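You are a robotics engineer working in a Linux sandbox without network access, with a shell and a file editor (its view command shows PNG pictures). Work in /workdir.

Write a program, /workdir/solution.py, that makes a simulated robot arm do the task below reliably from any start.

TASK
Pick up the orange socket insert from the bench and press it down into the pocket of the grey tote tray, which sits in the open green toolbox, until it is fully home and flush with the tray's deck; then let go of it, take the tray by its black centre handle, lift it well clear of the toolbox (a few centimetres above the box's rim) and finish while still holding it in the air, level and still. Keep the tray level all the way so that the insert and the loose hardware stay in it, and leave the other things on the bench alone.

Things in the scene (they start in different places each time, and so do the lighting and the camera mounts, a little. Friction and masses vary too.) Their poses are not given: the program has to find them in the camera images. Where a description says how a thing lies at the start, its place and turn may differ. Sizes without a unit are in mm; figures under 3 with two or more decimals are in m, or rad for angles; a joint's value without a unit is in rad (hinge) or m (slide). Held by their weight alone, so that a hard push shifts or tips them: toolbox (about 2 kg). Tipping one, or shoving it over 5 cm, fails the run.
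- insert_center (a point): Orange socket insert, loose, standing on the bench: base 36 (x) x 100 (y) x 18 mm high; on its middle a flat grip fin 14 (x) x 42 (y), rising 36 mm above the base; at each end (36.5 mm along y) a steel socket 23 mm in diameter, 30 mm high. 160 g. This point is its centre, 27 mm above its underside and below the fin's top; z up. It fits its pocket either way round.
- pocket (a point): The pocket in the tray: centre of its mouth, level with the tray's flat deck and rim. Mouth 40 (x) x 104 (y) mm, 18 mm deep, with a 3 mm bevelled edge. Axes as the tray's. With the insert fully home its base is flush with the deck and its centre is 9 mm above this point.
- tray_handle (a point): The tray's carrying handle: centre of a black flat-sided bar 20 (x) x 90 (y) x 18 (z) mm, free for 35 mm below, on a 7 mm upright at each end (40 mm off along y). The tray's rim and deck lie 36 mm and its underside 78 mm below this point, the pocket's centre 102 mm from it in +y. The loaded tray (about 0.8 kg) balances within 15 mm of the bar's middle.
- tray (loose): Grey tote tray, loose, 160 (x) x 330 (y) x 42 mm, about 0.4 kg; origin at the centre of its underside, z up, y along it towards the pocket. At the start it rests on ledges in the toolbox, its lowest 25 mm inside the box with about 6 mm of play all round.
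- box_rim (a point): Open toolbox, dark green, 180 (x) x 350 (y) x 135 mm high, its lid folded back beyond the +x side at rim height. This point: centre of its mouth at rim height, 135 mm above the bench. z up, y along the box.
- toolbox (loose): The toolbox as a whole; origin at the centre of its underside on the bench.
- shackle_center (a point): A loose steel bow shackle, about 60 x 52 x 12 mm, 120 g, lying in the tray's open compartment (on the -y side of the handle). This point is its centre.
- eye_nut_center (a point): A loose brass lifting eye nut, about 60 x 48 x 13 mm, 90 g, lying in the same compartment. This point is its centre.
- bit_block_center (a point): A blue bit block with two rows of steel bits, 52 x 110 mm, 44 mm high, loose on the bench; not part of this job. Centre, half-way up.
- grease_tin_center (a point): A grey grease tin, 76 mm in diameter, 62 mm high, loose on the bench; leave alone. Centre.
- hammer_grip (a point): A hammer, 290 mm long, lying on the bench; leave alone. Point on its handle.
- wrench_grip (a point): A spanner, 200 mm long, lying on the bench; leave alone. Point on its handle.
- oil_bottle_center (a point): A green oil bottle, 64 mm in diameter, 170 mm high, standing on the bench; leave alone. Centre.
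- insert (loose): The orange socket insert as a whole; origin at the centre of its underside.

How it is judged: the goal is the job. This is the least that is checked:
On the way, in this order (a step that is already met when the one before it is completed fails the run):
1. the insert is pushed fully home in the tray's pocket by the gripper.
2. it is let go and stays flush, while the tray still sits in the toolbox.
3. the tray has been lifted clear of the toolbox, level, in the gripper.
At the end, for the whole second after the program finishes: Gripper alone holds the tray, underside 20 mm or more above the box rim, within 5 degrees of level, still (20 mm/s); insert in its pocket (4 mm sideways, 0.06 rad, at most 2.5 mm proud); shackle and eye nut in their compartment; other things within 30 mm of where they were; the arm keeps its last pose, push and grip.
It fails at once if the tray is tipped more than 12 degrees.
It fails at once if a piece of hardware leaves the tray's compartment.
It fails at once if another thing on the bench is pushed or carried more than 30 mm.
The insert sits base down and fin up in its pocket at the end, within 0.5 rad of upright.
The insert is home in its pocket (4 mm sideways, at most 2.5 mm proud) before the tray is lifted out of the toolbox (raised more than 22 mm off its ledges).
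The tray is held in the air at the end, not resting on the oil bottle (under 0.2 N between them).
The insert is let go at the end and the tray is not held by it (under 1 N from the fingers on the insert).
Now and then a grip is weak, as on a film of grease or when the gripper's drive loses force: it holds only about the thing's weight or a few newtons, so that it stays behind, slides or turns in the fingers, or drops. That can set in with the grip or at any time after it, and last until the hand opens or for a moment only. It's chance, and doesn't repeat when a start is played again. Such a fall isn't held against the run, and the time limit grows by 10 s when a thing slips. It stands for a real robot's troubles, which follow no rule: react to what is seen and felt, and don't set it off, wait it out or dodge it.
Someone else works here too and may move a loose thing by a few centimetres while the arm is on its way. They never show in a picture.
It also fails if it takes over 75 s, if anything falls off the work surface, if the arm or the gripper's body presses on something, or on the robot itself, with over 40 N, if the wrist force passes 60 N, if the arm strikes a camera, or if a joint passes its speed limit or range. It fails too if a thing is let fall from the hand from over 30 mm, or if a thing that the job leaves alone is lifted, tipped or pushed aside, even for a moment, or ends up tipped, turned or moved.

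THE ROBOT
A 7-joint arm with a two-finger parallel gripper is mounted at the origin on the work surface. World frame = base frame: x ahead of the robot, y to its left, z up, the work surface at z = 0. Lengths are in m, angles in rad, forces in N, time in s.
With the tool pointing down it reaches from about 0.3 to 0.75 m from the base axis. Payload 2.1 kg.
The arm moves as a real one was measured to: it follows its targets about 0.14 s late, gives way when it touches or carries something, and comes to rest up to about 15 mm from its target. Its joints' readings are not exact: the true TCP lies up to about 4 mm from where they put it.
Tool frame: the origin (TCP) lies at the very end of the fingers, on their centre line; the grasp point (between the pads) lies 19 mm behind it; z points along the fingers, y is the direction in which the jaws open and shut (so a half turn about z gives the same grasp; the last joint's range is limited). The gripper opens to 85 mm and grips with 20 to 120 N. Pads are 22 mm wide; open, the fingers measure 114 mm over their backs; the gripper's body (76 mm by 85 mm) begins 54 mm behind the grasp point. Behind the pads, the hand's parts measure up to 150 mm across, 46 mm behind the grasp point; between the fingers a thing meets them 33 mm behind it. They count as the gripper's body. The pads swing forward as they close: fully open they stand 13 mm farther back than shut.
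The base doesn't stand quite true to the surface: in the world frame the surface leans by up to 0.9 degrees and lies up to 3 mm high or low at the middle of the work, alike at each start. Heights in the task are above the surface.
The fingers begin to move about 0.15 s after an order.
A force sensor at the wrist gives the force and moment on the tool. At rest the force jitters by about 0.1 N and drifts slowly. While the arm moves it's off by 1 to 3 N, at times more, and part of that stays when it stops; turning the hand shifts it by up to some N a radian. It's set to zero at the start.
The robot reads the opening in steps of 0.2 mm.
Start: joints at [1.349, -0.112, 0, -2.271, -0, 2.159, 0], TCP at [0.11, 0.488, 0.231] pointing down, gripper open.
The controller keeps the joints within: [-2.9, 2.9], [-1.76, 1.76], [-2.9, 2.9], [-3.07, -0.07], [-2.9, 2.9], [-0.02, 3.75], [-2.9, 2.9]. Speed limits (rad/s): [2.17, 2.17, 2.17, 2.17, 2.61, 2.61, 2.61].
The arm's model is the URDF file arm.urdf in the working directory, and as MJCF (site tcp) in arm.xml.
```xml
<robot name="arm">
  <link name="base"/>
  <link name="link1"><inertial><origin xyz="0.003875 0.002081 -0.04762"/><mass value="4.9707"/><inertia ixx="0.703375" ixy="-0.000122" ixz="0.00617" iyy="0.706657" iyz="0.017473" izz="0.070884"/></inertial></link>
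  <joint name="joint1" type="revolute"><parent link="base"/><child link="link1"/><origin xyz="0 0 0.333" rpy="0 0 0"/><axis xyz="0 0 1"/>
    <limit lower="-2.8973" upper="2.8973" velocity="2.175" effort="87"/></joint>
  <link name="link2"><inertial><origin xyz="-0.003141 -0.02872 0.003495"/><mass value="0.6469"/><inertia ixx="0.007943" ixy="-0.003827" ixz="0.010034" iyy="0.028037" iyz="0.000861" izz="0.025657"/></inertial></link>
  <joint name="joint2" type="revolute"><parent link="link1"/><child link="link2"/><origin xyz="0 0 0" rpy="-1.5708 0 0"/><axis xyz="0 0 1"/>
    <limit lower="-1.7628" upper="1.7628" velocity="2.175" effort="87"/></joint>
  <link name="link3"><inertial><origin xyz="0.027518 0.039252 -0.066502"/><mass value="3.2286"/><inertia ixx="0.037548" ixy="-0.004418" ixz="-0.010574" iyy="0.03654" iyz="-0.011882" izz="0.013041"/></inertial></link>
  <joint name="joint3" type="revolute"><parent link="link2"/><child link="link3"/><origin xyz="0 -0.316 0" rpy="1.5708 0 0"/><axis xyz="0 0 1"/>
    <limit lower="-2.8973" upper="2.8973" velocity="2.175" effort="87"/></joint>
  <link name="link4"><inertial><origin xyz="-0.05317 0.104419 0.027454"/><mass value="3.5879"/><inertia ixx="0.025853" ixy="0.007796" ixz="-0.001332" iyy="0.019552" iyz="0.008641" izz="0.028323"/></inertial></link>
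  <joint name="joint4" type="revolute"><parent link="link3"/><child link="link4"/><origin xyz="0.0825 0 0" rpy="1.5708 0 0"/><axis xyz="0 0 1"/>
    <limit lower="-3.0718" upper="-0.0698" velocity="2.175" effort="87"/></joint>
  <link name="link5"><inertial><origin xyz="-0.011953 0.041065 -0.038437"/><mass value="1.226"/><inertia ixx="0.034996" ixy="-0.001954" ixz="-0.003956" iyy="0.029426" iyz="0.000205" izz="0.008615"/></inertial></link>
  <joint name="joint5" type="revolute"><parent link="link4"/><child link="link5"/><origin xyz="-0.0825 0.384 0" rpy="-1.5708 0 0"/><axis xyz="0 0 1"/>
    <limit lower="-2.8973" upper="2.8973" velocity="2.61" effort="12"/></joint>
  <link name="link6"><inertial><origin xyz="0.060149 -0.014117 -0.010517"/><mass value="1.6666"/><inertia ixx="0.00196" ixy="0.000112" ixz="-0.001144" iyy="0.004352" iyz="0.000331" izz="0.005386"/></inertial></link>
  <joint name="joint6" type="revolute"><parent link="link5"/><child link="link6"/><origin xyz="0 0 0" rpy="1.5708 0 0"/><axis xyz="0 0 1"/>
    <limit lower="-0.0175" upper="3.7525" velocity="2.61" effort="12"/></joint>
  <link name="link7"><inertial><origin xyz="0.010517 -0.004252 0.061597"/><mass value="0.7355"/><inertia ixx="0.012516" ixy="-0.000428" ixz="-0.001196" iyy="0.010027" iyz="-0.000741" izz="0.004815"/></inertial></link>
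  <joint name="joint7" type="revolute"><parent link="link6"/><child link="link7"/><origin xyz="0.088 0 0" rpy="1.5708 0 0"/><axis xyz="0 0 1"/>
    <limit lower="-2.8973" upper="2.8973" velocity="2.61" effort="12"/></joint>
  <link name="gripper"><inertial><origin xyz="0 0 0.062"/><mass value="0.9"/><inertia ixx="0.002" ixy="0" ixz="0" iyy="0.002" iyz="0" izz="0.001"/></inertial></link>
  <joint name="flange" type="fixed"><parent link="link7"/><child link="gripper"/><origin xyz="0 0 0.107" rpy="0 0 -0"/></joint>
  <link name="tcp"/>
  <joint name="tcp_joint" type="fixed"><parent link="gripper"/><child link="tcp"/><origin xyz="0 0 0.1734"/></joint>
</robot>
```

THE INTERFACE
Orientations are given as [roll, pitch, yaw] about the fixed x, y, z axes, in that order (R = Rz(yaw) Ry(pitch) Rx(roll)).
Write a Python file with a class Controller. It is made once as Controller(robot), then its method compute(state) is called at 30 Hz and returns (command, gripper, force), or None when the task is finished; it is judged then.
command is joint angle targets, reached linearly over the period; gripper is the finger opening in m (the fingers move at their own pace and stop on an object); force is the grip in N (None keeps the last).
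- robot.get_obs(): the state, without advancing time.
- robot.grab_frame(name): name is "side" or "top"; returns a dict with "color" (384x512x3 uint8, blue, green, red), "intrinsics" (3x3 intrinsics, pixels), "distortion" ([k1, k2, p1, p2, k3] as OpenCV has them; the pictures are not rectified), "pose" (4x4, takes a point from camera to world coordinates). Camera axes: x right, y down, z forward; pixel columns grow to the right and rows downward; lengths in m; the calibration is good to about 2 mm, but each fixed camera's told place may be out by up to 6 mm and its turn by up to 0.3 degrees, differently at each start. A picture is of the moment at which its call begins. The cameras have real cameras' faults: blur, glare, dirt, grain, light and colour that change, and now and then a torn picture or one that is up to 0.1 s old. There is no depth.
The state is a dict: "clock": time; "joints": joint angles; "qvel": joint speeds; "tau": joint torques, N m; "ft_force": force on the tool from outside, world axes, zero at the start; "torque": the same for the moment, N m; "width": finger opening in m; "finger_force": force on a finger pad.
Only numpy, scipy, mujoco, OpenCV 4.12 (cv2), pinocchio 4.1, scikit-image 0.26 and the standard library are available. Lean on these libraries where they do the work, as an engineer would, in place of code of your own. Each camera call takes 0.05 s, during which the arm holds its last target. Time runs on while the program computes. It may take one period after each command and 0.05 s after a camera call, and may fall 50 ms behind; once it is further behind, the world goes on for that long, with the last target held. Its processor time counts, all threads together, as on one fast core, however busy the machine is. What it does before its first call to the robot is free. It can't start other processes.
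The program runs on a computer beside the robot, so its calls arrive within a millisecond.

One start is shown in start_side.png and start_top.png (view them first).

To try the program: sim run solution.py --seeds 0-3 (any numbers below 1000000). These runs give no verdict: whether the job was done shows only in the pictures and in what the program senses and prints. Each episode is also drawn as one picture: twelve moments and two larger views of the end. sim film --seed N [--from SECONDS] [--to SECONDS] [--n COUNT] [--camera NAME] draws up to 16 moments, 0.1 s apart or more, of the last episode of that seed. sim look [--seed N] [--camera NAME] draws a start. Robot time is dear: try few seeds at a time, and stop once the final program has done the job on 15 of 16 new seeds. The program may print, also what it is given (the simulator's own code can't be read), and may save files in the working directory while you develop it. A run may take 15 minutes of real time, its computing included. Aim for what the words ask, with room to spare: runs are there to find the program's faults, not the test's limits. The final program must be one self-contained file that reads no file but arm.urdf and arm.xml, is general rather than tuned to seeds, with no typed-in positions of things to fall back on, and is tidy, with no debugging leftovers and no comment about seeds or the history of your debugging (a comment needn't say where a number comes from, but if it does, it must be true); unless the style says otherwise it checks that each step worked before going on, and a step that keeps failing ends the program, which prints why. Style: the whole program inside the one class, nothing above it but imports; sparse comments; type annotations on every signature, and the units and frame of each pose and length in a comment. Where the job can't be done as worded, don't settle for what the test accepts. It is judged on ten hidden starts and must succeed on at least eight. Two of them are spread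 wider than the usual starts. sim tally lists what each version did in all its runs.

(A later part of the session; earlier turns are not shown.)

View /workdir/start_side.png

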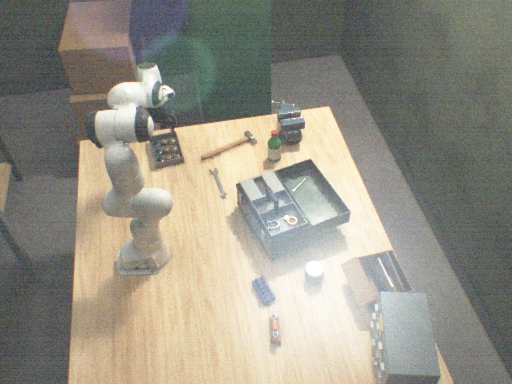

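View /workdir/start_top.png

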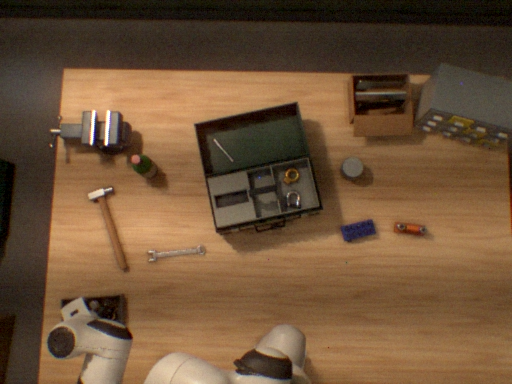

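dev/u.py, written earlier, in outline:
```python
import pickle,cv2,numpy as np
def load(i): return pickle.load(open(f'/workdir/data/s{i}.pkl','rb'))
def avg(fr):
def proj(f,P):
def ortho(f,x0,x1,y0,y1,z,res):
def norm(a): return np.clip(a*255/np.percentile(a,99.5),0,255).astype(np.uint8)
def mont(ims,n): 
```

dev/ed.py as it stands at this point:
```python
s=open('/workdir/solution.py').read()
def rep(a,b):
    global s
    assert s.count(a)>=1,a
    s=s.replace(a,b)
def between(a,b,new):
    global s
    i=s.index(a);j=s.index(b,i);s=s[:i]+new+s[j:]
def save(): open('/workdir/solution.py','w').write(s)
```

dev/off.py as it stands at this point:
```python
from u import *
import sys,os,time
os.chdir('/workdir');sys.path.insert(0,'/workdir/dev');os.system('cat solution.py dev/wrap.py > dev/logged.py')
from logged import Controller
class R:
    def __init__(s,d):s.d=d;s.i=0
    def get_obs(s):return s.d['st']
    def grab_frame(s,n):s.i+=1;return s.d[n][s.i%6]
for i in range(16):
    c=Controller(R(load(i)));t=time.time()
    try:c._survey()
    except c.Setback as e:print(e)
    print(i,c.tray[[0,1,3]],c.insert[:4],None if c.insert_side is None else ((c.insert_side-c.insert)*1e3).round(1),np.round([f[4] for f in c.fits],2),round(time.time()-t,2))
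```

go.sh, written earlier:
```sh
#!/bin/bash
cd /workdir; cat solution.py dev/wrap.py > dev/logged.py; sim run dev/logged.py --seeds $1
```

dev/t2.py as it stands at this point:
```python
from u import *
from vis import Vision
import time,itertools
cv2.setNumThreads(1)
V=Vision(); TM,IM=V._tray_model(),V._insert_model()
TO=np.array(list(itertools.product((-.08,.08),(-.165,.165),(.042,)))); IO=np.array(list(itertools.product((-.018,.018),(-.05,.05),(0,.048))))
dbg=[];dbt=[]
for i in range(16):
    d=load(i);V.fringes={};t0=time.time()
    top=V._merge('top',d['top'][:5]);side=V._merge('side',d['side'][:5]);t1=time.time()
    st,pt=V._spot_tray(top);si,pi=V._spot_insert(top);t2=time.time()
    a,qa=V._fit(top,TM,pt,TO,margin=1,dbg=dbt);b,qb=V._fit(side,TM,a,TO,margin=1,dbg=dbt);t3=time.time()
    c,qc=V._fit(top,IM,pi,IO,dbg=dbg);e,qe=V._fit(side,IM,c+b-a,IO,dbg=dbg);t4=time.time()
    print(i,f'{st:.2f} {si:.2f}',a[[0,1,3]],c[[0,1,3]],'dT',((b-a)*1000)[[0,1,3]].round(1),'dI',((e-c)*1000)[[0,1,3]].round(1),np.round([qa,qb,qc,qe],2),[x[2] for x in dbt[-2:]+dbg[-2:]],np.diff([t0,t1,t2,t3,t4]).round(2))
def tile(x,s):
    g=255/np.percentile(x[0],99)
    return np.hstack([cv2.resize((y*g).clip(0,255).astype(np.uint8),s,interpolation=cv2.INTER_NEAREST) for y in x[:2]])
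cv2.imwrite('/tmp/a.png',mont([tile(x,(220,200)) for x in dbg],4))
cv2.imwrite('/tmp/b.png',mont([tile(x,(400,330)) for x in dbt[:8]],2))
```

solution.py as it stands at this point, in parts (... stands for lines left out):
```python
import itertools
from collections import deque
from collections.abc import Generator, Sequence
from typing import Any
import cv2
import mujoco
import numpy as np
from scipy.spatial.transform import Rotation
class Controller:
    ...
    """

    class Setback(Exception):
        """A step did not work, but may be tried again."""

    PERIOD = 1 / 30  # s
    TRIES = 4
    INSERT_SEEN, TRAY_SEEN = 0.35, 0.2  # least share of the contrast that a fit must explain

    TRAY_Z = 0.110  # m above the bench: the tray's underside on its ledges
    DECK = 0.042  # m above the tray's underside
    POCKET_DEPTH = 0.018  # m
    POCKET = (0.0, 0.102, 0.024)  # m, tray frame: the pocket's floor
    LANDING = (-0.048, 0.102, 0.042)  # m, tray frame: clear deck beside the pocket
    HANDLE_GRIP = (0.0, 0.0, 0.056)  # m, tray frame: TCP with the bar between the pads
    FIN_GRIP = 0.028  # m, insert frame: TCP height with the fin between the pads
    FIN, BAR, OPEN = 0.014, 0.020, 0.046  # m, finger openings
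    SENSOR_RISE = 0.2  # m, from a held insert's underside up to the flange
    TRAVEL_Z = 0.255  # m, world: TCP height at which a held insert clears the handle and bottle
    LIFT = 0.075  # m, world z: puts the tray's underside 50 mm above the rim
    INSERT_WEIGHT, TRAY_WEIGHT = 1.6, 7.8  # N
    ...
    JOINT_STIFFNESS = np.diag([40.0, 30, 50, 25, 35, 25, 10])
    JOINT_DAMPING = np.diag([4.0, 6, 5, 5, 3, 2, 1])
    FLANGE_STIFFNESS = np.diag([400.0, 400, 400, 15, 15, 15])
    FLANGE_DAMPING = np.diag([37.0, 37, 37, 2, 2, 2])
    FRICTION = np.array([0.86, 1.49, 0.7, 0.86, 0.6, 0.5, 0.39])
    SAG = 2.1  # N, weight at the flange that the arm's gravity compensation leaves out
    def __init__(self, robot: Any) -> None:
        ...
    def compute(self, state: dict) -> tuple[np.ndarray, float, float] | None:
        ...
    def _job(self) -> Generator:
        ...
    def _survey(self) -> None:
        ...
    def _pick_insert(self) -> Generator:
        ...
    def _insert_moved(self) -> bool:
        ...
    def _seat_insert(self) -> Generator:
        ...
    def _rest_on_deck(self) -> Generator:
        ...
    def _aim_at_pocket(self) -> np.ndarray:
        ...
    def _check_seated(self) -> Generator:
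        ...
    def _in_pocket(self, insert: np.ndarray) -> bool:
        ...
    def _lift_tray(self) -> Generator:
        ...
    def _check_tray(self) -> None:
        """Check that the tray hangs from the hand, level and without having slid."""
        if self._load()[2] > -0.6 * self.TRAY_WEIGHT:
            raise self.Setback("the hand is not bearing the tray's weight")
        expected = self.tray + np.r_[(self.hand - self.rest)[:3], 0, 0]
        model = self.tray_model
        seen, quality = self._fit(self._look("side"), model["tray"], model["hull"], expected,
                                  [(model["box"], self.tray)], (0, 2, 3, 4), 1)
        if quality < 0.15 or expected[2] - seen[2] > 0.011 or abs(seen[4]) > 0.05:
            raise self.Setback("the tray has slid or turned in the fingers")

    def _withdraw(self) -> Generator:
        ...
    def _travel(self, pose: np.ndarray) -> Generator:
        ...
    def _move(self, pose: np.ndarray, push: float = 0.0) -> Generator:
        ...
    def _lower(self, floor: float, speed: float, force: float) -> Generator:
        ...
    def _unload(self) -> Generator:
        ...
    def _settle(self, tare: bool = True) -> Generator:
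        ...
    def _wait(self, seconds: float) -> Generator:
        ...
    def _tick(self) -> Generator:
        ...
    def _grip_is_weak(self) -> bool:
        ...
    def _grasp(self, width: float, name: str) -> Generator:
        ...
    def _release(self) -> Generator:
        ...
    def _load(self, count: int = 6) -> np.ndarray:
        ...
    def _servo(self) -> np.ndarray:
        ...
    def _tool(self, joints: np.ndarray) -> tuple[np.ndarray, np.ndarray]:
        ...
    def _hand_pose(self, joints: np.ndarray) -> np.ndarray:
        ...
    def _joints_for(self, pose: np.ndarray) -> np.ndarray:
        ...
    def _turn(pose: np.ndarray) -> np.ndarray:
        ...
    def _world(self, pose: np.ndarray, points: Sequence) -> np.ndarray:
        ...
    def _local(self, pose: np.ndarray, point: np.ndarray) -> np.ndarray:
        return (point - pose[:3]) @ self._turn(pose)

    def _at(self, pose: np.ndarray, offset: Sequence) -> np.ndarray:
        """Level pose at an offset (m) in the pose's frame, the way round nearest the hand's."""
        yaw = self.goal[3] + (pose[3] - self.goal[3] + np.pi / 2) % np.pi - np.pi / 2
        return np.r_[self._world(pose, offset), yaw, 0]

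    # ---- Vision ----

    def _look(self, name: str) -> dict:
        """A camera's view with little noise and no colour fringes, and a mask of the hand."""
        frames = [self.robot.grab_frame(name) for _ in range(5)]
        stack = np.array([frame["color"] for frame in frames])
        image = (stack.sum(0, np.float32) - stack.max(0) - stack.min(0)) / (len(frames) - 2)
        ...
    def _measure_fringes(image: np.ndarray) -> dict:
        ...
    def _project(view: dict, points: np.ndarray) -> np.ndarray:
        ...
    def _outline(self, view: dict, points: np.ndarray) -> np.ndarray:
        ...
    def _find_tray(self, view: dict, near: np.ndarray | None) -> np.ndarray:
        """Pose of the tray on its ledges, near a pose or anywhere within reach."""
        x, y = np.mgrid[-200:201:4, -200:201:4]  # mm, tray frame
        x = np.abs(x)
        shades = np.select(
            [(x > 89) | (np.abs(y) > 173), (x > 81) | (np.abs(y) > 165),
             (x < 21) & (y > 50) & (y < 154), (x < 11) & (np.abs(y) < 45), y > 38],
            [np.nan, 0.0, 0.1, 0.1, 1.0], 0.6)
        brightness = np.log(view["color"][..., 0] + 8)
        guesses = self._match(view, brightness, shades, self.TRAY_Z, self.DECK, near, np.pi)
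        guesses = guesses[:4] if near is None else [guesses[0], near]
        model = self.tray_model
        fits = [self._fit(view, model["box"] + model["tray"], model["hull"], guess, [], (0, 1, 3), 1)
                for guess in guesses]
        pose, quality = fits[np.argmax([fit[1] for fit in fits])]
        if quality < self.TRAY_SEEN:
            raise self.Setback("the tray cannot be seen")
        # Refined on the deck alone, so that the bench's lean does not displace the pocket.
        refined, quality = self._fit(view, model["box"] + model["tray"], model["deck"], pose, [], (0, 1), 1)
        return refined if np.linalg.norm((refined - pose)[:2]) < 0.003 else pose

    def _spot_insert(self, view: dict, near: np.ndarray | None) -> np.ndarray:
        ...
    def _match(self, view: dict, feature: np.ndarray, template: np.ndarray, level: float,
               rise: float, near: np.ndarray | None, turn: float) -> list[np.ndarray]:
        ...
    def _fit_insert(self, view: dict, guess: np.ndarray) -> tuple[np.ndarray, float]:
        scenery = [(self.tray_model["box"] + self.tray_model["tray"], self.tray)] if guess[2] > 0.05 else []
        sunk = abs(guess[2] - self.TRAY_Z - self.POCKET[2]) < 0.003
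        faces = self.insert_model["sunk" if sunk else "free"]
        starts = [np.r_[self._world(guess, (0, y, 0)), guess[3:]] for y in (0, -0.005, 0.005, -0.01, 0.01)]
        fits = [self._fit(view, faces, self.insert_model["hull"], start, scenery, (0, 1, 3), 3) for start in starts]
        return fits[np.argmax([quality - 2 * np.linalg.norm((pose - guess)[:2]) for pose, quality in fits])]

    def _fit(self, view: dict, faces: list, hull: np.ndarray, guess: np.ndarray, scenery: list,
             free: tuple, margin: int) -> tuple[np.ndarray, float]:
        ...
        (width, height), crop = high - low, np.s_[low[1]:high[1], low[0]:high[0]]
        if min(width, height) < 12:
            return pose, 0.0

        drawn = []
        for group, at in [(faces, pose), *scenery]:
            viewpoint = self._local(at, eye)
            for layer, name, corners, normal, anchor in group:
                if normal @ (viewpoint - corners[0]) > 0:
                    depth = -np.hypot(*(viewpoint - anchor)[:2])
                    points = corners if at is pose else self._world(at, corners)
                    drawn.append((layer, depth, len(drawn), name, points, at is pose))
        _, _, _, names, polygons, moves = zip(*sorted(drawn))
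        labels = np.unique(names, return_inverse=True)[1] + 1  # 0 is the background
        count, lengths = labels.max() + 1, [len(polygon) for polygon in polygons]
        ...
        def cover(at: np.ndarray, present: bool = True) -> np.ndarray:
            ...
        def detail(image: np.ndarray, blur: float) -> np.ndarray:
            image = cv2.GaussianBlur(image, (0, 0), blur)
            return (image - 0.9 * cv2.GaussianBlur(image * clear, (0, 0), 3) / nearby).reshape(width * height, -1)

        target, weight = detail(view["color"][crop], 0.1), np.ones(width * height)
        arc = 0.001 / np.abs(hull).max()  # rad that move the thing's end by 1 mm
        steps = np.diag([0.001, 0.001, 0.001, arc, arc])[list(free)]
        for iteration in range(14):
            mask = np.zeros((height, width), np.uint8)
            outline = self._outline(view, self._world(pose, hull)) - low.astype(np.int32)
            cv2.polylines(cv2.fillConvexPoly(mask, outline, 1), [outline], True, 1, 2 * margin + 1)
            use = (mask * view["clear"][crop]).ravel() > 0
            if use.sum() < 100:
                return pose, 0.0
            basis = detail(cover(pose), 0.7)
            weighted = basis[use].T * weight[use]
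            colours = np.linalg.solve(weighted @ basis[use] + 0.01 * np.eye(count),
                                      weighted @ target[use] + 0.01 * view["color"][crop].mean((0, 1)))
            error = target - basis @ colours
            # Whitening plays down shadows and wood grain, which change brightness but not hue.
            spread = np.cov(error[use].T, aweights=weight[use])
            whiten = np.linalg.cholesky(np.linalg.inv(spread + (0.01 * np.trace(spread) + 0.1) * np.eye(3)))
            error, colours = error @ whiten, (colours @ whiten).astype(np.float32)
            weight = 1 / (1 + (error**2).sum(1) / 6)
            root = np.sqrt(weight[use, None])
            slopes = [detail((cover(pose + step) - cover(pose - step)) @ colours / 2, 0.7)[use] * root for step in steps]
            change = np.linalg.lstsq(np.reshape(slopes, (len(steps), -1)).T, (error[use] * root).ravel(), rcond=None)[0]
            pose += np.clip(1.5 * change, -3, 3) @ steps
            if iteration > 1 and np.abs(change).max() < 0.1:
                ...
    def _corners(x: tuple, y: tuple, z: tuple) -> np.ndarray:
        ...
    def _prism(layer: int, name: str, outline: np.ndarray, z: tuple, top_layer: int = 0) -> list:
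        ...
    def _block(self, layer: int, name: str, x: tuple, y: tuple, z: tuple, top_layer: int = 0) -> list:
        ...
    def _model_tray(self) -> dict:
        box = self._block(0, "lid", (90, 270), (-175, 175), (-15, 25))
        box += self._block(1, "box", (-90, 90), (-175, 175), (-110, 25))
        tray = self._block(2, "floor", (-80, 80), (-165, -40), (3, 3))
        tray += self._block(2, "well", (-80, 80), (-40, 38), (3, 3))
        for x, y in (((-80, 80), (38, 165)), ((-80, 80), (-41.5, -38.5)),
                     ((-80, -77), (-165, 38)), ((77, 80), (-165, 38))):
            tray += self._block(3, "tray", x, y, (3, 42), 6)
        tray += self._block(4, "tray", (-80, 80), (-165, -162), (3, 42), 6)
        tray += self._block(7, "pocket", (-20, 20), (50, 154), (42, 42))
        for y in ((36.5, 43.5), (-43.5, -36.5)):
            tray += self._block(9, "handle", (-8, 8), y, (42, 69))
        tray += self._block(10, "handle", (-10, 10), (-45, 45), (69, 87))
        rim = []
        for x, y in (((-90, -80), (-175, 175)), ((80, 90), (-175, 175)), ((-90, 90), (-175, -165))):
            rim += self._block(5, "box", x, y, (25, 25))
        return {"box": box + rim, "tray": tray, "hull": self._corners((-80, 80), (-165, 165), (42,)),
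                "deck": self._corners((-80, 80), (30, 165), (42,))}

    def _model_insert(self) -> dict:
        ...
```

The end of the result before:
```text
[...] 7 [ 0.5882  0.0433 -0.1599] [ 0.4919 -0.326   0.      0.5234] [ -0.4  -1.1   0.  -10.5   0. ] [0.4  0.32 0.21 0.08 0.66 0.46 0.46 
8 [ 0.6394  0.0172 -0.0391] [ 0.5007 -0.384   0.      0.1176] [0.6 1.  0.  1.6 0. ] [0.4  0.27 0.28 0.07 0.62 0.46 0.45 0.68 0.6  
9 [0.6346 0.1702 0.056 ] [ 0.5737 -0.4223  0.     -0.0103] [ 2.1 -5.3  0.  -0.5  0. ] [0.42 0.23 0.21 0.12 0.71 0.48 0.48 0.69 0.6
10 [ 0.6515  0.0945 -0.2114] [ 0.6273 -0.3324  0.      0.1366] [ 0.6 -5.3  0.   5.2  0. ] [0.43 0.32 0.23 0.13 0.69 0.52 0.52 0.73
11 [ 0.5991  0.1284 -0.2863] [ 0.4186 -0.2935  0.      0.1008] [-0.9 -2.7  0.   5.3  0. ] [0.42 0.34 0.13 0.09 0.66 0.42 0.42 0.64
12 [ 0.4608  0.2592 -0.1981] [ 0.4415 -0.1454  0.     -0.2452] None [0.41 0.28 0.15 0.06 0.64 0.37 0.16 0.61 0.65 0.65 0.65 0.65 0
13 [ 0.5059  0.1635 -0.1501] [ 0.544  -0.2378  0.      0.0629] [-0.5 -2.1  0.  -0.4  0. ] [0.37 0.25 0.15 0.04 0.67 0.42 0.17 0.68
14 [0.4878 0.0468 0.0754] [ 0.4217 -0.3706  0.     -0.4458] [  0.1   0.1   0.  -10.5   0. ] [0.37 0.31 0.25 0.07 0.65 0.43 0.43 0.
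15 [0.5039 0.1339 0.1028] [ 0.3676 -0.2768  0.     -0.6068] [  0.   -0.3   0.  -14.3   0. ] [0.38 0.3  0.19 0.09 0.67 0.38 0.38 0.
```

```bash
cd /workdir/dev; cat > ts.py <<'E'
from u import *
import sys,os,glob,time
os.chdir('/workdir');sys.path.insert(0,'/workdir')
from solution import Controller
class R:
    def __init__(s,d):s.d=d;s.i=0
    def get_obs(s):return s.d['st']
    def grab_frame(s,n):s.i+=1;return s.d[n][s.i%6]
for i in range(16):
    c=Controller(R(load(i)));top=c._look('top');side=c._look('side');p=c._find_tray(top,None);p=c._find_tray(side,p);M=c.tray_model
    out=[c._fit(side,M['box']+M['tray'],M['hull'],p+[0,dy,0,0,0],[],(0,1,3),1) for dy in (-.015,-.01,-.005,0,.005,.01,.015)]
    print(i,' '.join(f'{((o-p)*1e3)[1]:6.1f}:{k:.2f}' for o,k in out))
E
OMP_NUM_THREADS=1 python ts.py
```

```text
0   -1.0:0.47   -1.0:0.47   -1.0:0.47   -1.0:0.47   -0.9:0.47   -0.9:0.46   -0.9:0.47
1   -0.2:0.49   -0.2:0.49   -0.1:0.49   -0.1:0.49   -0.1:0.49   -0.2:0.49   -0.3:0.49
2   -0.5:0.42   -0.5:0.42   -0.5:0.42   -0.5:0.42   -0.5:0.42   -0.4:0.42   -0.4:0.42
3    0.8:0.46    0.8:0.46    0.8:0.46    0.7:0.46    0.7:0.46    0.8:0.47    0.8:0.46
4   -1.4:0.41   -1.5:0.41   -1.5:0.41   -1.4:0.41   -1.5:0.41   -1.4:0.41   -1.5:0.41
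5   -1.3:0.40   -1.4:0.40   -1.3:0.41   -1.3:0.41   -1.3:0.40   -1.2:0.40   -1.2:0.41
6   -1.3:0.53   -1.3:0.53   -1.3:0.53   -1.3:0.53   -1.3:0.53   -1.2:0.52   -1.2:0.52
7   -0.2:0.46   -0.2:0.46   -0.2:0.46   -0.2:0.46   -0.2:0.45   -0.3:0.45   -0.3:0.45
8   -0.6:0.45   -0.4:0.45   -0.4:0.46   -0.4:0.46   -0.3:0.46   -0.5:0.46   -0.4:0.45
9   -1.4:0.48   -1.4:0.48   -1.4:0.48   -1.4:0.48   -1.4:0.48   -1.3:0.48   -1.3:0.48
10   -0.8:0.52   -0.7:0.52   -0.8:0.52   -0.7:0.52   -0.8:0.52   -0.9:0.52   -0.8:0.52
11   -1.7:0.42   -1.7:0.42   -1.8:0.42   -1.7:0.42   -1.6:0.42   -1.7:0.42   -1.7:0.42
12   -6.7:0.33   -0.4:0.36    0.1:0.37    5.4:0.38   12.4:0.42   14.2:0.43   14.3:0.42
13   -0.4:0.43   -0.2:0.42   -0.3:0.42   -0.5:0.43   -0.5:0.42   -0.7:0.42   -0.2:0.42
14   -0.9:0.43   -0.9:0.43   -0.8:0.43   -0.8:0.43   -0.9:0.43   -0.9:0.43   -0.8:0.43
15   -2.0:0.38   -1.8:0.38   -1.8:0.38   -1.8:0.38   -1.7:0.38   -1.8:0.38   -1.7:0.38
```

```bash
cd /workdir/dev; cat > z2.py <<'E'
exec(open('ts.py').read().split('for i in range')[0])
c=Controller(R(load(12)));top=c._look('top');side=c._look('side');p0=c._find_tray(top,None);p=c._find_tray(side,p0);print(p0,p);ims=[]
for dy in (0,.014):
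    P=p+[0,dy,0,0,0];x0,y0=(proj(side,P[:3])-[45,55]).astype(int);S=10
    im=cv2.resize(norm(side['color'][y0:y0+90,x0:x0+90]),None,fx=S,fy=S,interpolation=cv2.INTER_CUBIC)
    for l,n,co,no,a in c.tray_model['tray']:
        if n in('tray','pocket','handle'): cv2.polylines(im,[((proj(side,c._world(P,co))-[x0,y0]+.5)*S).astype(np.int32)],True,(0,0,255),1)
    ims.append(im)
cv2.imwrite('/tmp/b.png',np.hstack(ims))
E
python z2.py
```

View /tmp/b.png

```text
[ 0.4685  0.2632  0.11   -0.2007  0.    ] [ 0.4514  0.2498  0.11   -0.1919  0.    ]
```

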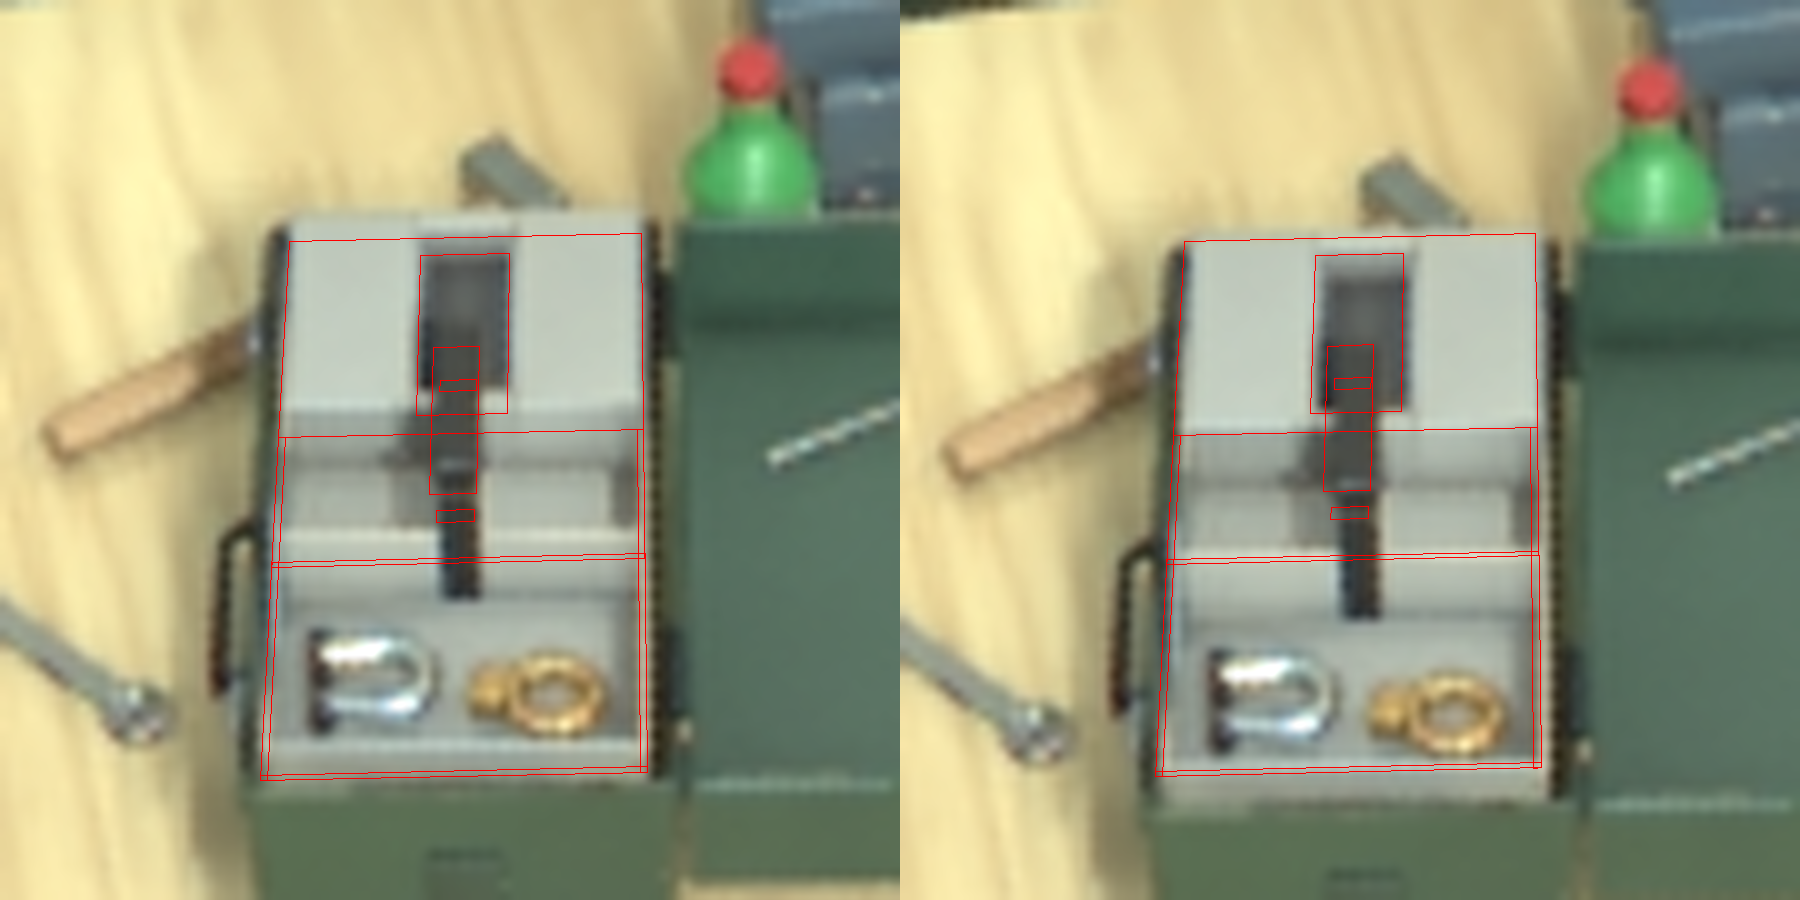

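```bash
cd /workdir/dev; python - <<'E'
from ed import *
rep("guesses = guesses[:4] if near is None else [guesses[0], near]","guesses = self._along(guesses[0], 0.007) + (guesses[1:4] if near is None else [near])")
rep('''        starts = [np.r_[self._world(guess, (0, y, 0)), guess[3:]] for y in (0, -0.005, 0.005, -0.01, 0.01)]
        fits = [self._fit(view, faces, self.insert_model["hull"], start, scenery, (0, 1, 3), 3) for start in starts]
''','''        fits = [self._fit(view, faces, self.insert_model["hull"], start, scenery, (0, 1, 3), 3)
                for start in self._along(guess, 0.005)]
''')
rep('''    # ---- Vision''','''    def _along(self, pose: np.ndarray, step: float) -> list[np.ndarray]:
        """Copies of a pose, step (m) apart along its y axis."""
        return [np.r_[self._world(pose, (0, k * step, 0)), pose[3:]] for k in range(-2, 3)]

    # ---- Vision''')
between("            slopes = [detail(","            if iteration > 1",'''            slopes = np.hstack([detail((cover(pose + step) - cover(pose - step)) @ colours / 2, 0.7)[use]
                                for step in steps])
            slopes -= basis[use] @ np.linalg.solve(normal, weighted @ slopes)  # the part colours can't mimic
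            slopes = (slopes * root).reshape(-1, len(steps), 3).transpose(0, 2, 1).reshape(-1, len(steps))
            change = np.linalg.lstsq(slopes, (error[use] * root).ravel(), rcond=None)[0]
            pose += np.clip(1.2 * change, -3, 3) @ steps
''')
rep('''            colours = np.linalg.solve(weighted @ basis[use] + 0.01 * np.eye(count),
                                      weighted @ target[use] + 0.01 * view["color"][crop].mean((0, 1)))
''','''            normal = weighted @ basis[use] + 0.01 * np.eye(count)
            colours = np.linalg.solve(normal, weighted @ target[use] + 0.01 * view["color"][crop].mean((0, 1)))
''')
rep("for layer, name, corners, normal, anchor in group:\n                if normal @","for layer, name, corners, facing, anchor in group:\n                if facing @")
rep('model["box"] + model["tray"]','model["resting"]')
rep('self.tray_model["box"] + self.tray_model["tray"]','self.tray_model["resting"]')
rep('{"box": box + rim, "tray": tray, "hull": self._corners((-80, 80), (-165, 165), (42,)),','{"box": box, "tray": tray, "resting": box + rim + tray,\n                "hull": self._corners((-80, 80), (-165, 165), (42,)),')
rep("= 0.35, 0.2 ","= 0.3, 0.18 ")
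rep("quality < 0.15 or","quality < 0.1 or")
rep("refined, quality = self._fit","refined, _ = self._fit")
save()
E
sed -i "s/M\['box'\]+M\['tray'\]/M['resting']/" ts.py
OMP_NUM_THREADS=1 python ts.py | sed -n '1,2p;13,14p';OMP_NUM_THREADS=1 python neg.py;OMP_NUM_THREADS=1 python off.py | grep -v '^ ' | cut -c1-100; ./go.sh 4-9
```

```text
0   -1.0:0.47   -1.0:0.47   -1.0:0.47   -0.9:0.47   -0.9:0.47   -0.9:0.46   -0.9:0.47
1   -0.1:0.49   -0.1:0.49   -0.2:0.49   -0.2:0.49   -0.1:0.49   -0.2:0.49   -0.1:0.49
12   -8.5:0.39   -1.1:0.42   -0.3:0.42   -0.2:0.43   -0.3:0.42   -0.3:0.42   -0.1:0.42
13   -0.6:0.42   -0.7:0.42   -0.5:0.42   -0.6:0.42   -0.6:0.42   -0.7:0.42   -0.4:0.43
2d3edb | pos0.152 0.54 [ 0.2 -0.7] 0.16s | pos0.134 0.37 [0.1 0.4] 0.07s | empty 0.14 0.07 | empty 0.25 0.02 | spot [ 14. -14.] [16.3 -9.1] 0.61 | off 0.18 0.49 | lift 0.33 | lift 0.28
438618 | pos0.152 0.50 [-0.8  0.3] 0.12s | pos0.134 0.43 [0. 0.] 0.08s | empty 0.08 0.04 | empty -0.00 -0.02 | spot [ 2. -6.] [ 0.2 -0.3] 0.65 | off 0.18 0.29 | lift 0.29 | lift 0.25
53a06f | pos0.152 0.52 [-0.2 -0. ] 0.11s | pos0.134 0.35 [-0.7  0.4] 0.12s | empty 0.10 0.08 | empty 0.05 -0.02 | spot [-2. -6.] [0.  0.2] 0.64 | off 0.20 0.30 | lift 0.29 | lift 0.24
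a4cf44 | empty 0.17 0.07 | empty 0.09 0.07 | spot [  2. -14.] [ 0.4 -0.3] 0.50 | off 0.35 0.23
bbf382 | pos0.152 0.51 [1.  0.2] 0.16s | pos0.134 0.43 [0.2 0.1] 0.13s | empty 0.17 0.09 | empty 0.09 -0.15 | spot [-14.  18.] [-12.5  22.6] 0.61 | off 0.17 0.30 | lift 0.30 | lift 0.32
cda8c1 | pos0.152 0.60 [0.8 0.5] 0.17s | pos0.134 0.52 [-0.5  0.8] 0.09s | empty 0.21 0.08 | empty -0.08 -0.11 | spot [-2. -6.] [-0.6 -0.5] 0.67 | off 0.19 0.40 | lift 0.35 | lift 0.36
0 [ 0.5785  0.1814 -0.2505] [ 0.6082 -0.3001  0.     -0.1811] [-0.4 -3.2  0.   4.5  0. ] [0.18 0.41 
1 [0.4783 0.0588 0.2655] [ 0.4894 -0.331   0.     -0.1039] [-0.3 -2.1  0.  -1.5  0. ] [0.28 0.5  0.5
2 [ 0.5823  0.1426 -0.2747] [ 0.4527 -0.3921  0.     -0.0356] [  0.9  -2.6   0.  -15.9   0. ] [0.44 
3 [0.567  0.0187 0.0427] [ 0.5667 -0.2526  0.     -0.4459] [0.  0.6 0.  5.4 0. ] [0.25 0.24 0.47 0.4
4 [ 0.5358  0.0751 -0.2625] [ 0.4745 -0.3572  0.     -0.1186] [ 1.8 -3.6  0.  10.4  0. ] [0.21 0.26 
5 [ 0.5186  0.2092 -0.2964] [ 0.5747 -0.1314  0.     -0.4182] [ 1.5 -3.2  0.  22.7  0. ] [0.17 0.43 
6 [ 0.6092  0.1588 -0.0775] [ 0.4903 -0.2887  0.     -0.3209] [-0.8 -1.3  0.  -2.3  0. ] [0.35 0.45 
7 [ 0.5882  0.0433 -0.1601] [ 0.4919 -0.3261  0.      0.5236] [-0.4 -1.   0.  -9.7  0. ] [0.25 0.4  
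8 [ 0.6393  0.0172 -0.0395] [ 0.5006 -0.3836  0.      0.1187] [ 0.8  0.6  0.  -0.3  0. ] [0.26 0.4  
9 [0.6346 0.1701 0.0558] [ 0.5739 -0.4232  0.     -0.0108] [ 2.2 -4.3  0.   0.9  0. ] [0.26 0.27 0.4
10 [ 0.6515  0.0945 -0.2116] [ 0.6273 -0.3324  0.      0.1359] [ 0.7 -5.2  0.   5.3  0. ] [0.3  0.43
11 [ 0.599   0.1284 -0.2862] [ 0.4186 -0.2936  0.      0.0994] [-1.  -3.   0.   2.4  0. ] [0.2  0.41
12 [ 0.462   0.2636 -0.1984] [ 0.4447 -0.1411  0.     -0.2401] [ 2.2 -0.8  0.   5.   0. ] [0.2  0.41
13 [ 0.5058  0.1636 -0.1503] [ 0.5441 -0.2378  0.      0.063 ] [-0.4 -2.1  0.  -0.7  0. ] [0.21 0.37
14 [0.4878 0.0468 0.0753] [ 0.4217 -0.3707  0.     -0.4446] [ 0.1 -0.2  0.  -9.8  0. ] [0.23 0.37 0.
15 [0.504  0.1338 0.103 ] [ 0.3677 -0.2768  0.     -0.6057] [ -0.    0.    0.  -13.5   0. ] [0.23 0.
seed 4: ran (34.78 s, 3.02 s of it while the program computed)
  peaks (forces smoothed over 0.04 s; joint_speed as a share of its limit): {'wrist_N': 19.67, 'joint_speed': 0.61}
  printed:
    Done: the insert is home and the tray is held level above the toolbox.
    log 438618
seed 5: ran (36.78 s, 3.25 s of it while the program computed)
  peaks (forces smoothed over 0.04 s; joint_speed as a share of its limit): {'wrist_N': 22.73, 'joint_speed': 0.54}
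  printed:
    Done: the insert is home and the tray is held level above the toolbox.
    log a4cf44
seed 6: ran (42.43 s, 5.37 s of it while the program computed)
  peaks (forces smoothed over 0.04 s; joint_speed as a share of its limit): {'wrist_N': 20.7, 'joint_speed': 0.6}
  printed:
    Trying again at 24.4 s: the insert is not seen sitting in the pocket.
    Done: the insert is home and the tray is held level above the toolbox.
    log fc391f
seed 7: ran (35.29 s, 3.29 s of it while the program computed)
  peaks (forces smoothed over 0.04 s; joint_speed as a share of its limit): {'wrist_N': 19.29, 'joint_speed': 0.6}
  printed:
    Done: the insert is home and the tray is held level above the toolbox.
    log 245311
seed 8: ran (38.19 s, 3.41 s of it while the program computed)
  peaks (forces smoothed over 0.04 s; joint_speed as a share of its limit): {'wrist_N': 19.36, 'joint_speed': 0.59}; upsets: ['insert was moved 16 mm at 5.6 s']
  printed:
    Done: the insert is home and the tray is held level above the toolbox.
    log 63cd7c
seed 9: ran (37.6 s, 3.22 s of it while the program computed)
  peaks (forces smoothed over 0.04 s; joint_speed as a share of its limit): {'wrist_N': 19.81, 'joint_speed': 0.56}; upsets: ['insert was moved 22 mm at 5.9 s']
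  printed:
    Done: the insert is home and the tray is held level above the toolbox.
    log 75f1c5
seed 4 drawn, picture: /workdir/pics/film_31_4.png
seed 5 drawn, picture: /workdir/pics/film_31_5.png
seed 6 drawn, picture: /workdir/pics/film_31_6.png
seed 7 drawn, picture: /workdir/pics/film_31_7.png
seed 8 drawn, picture: /workdir/pics/film_31_8.png
seed 9 drawn, picture: /workdir/pics/film_31_9.png
6 run
```

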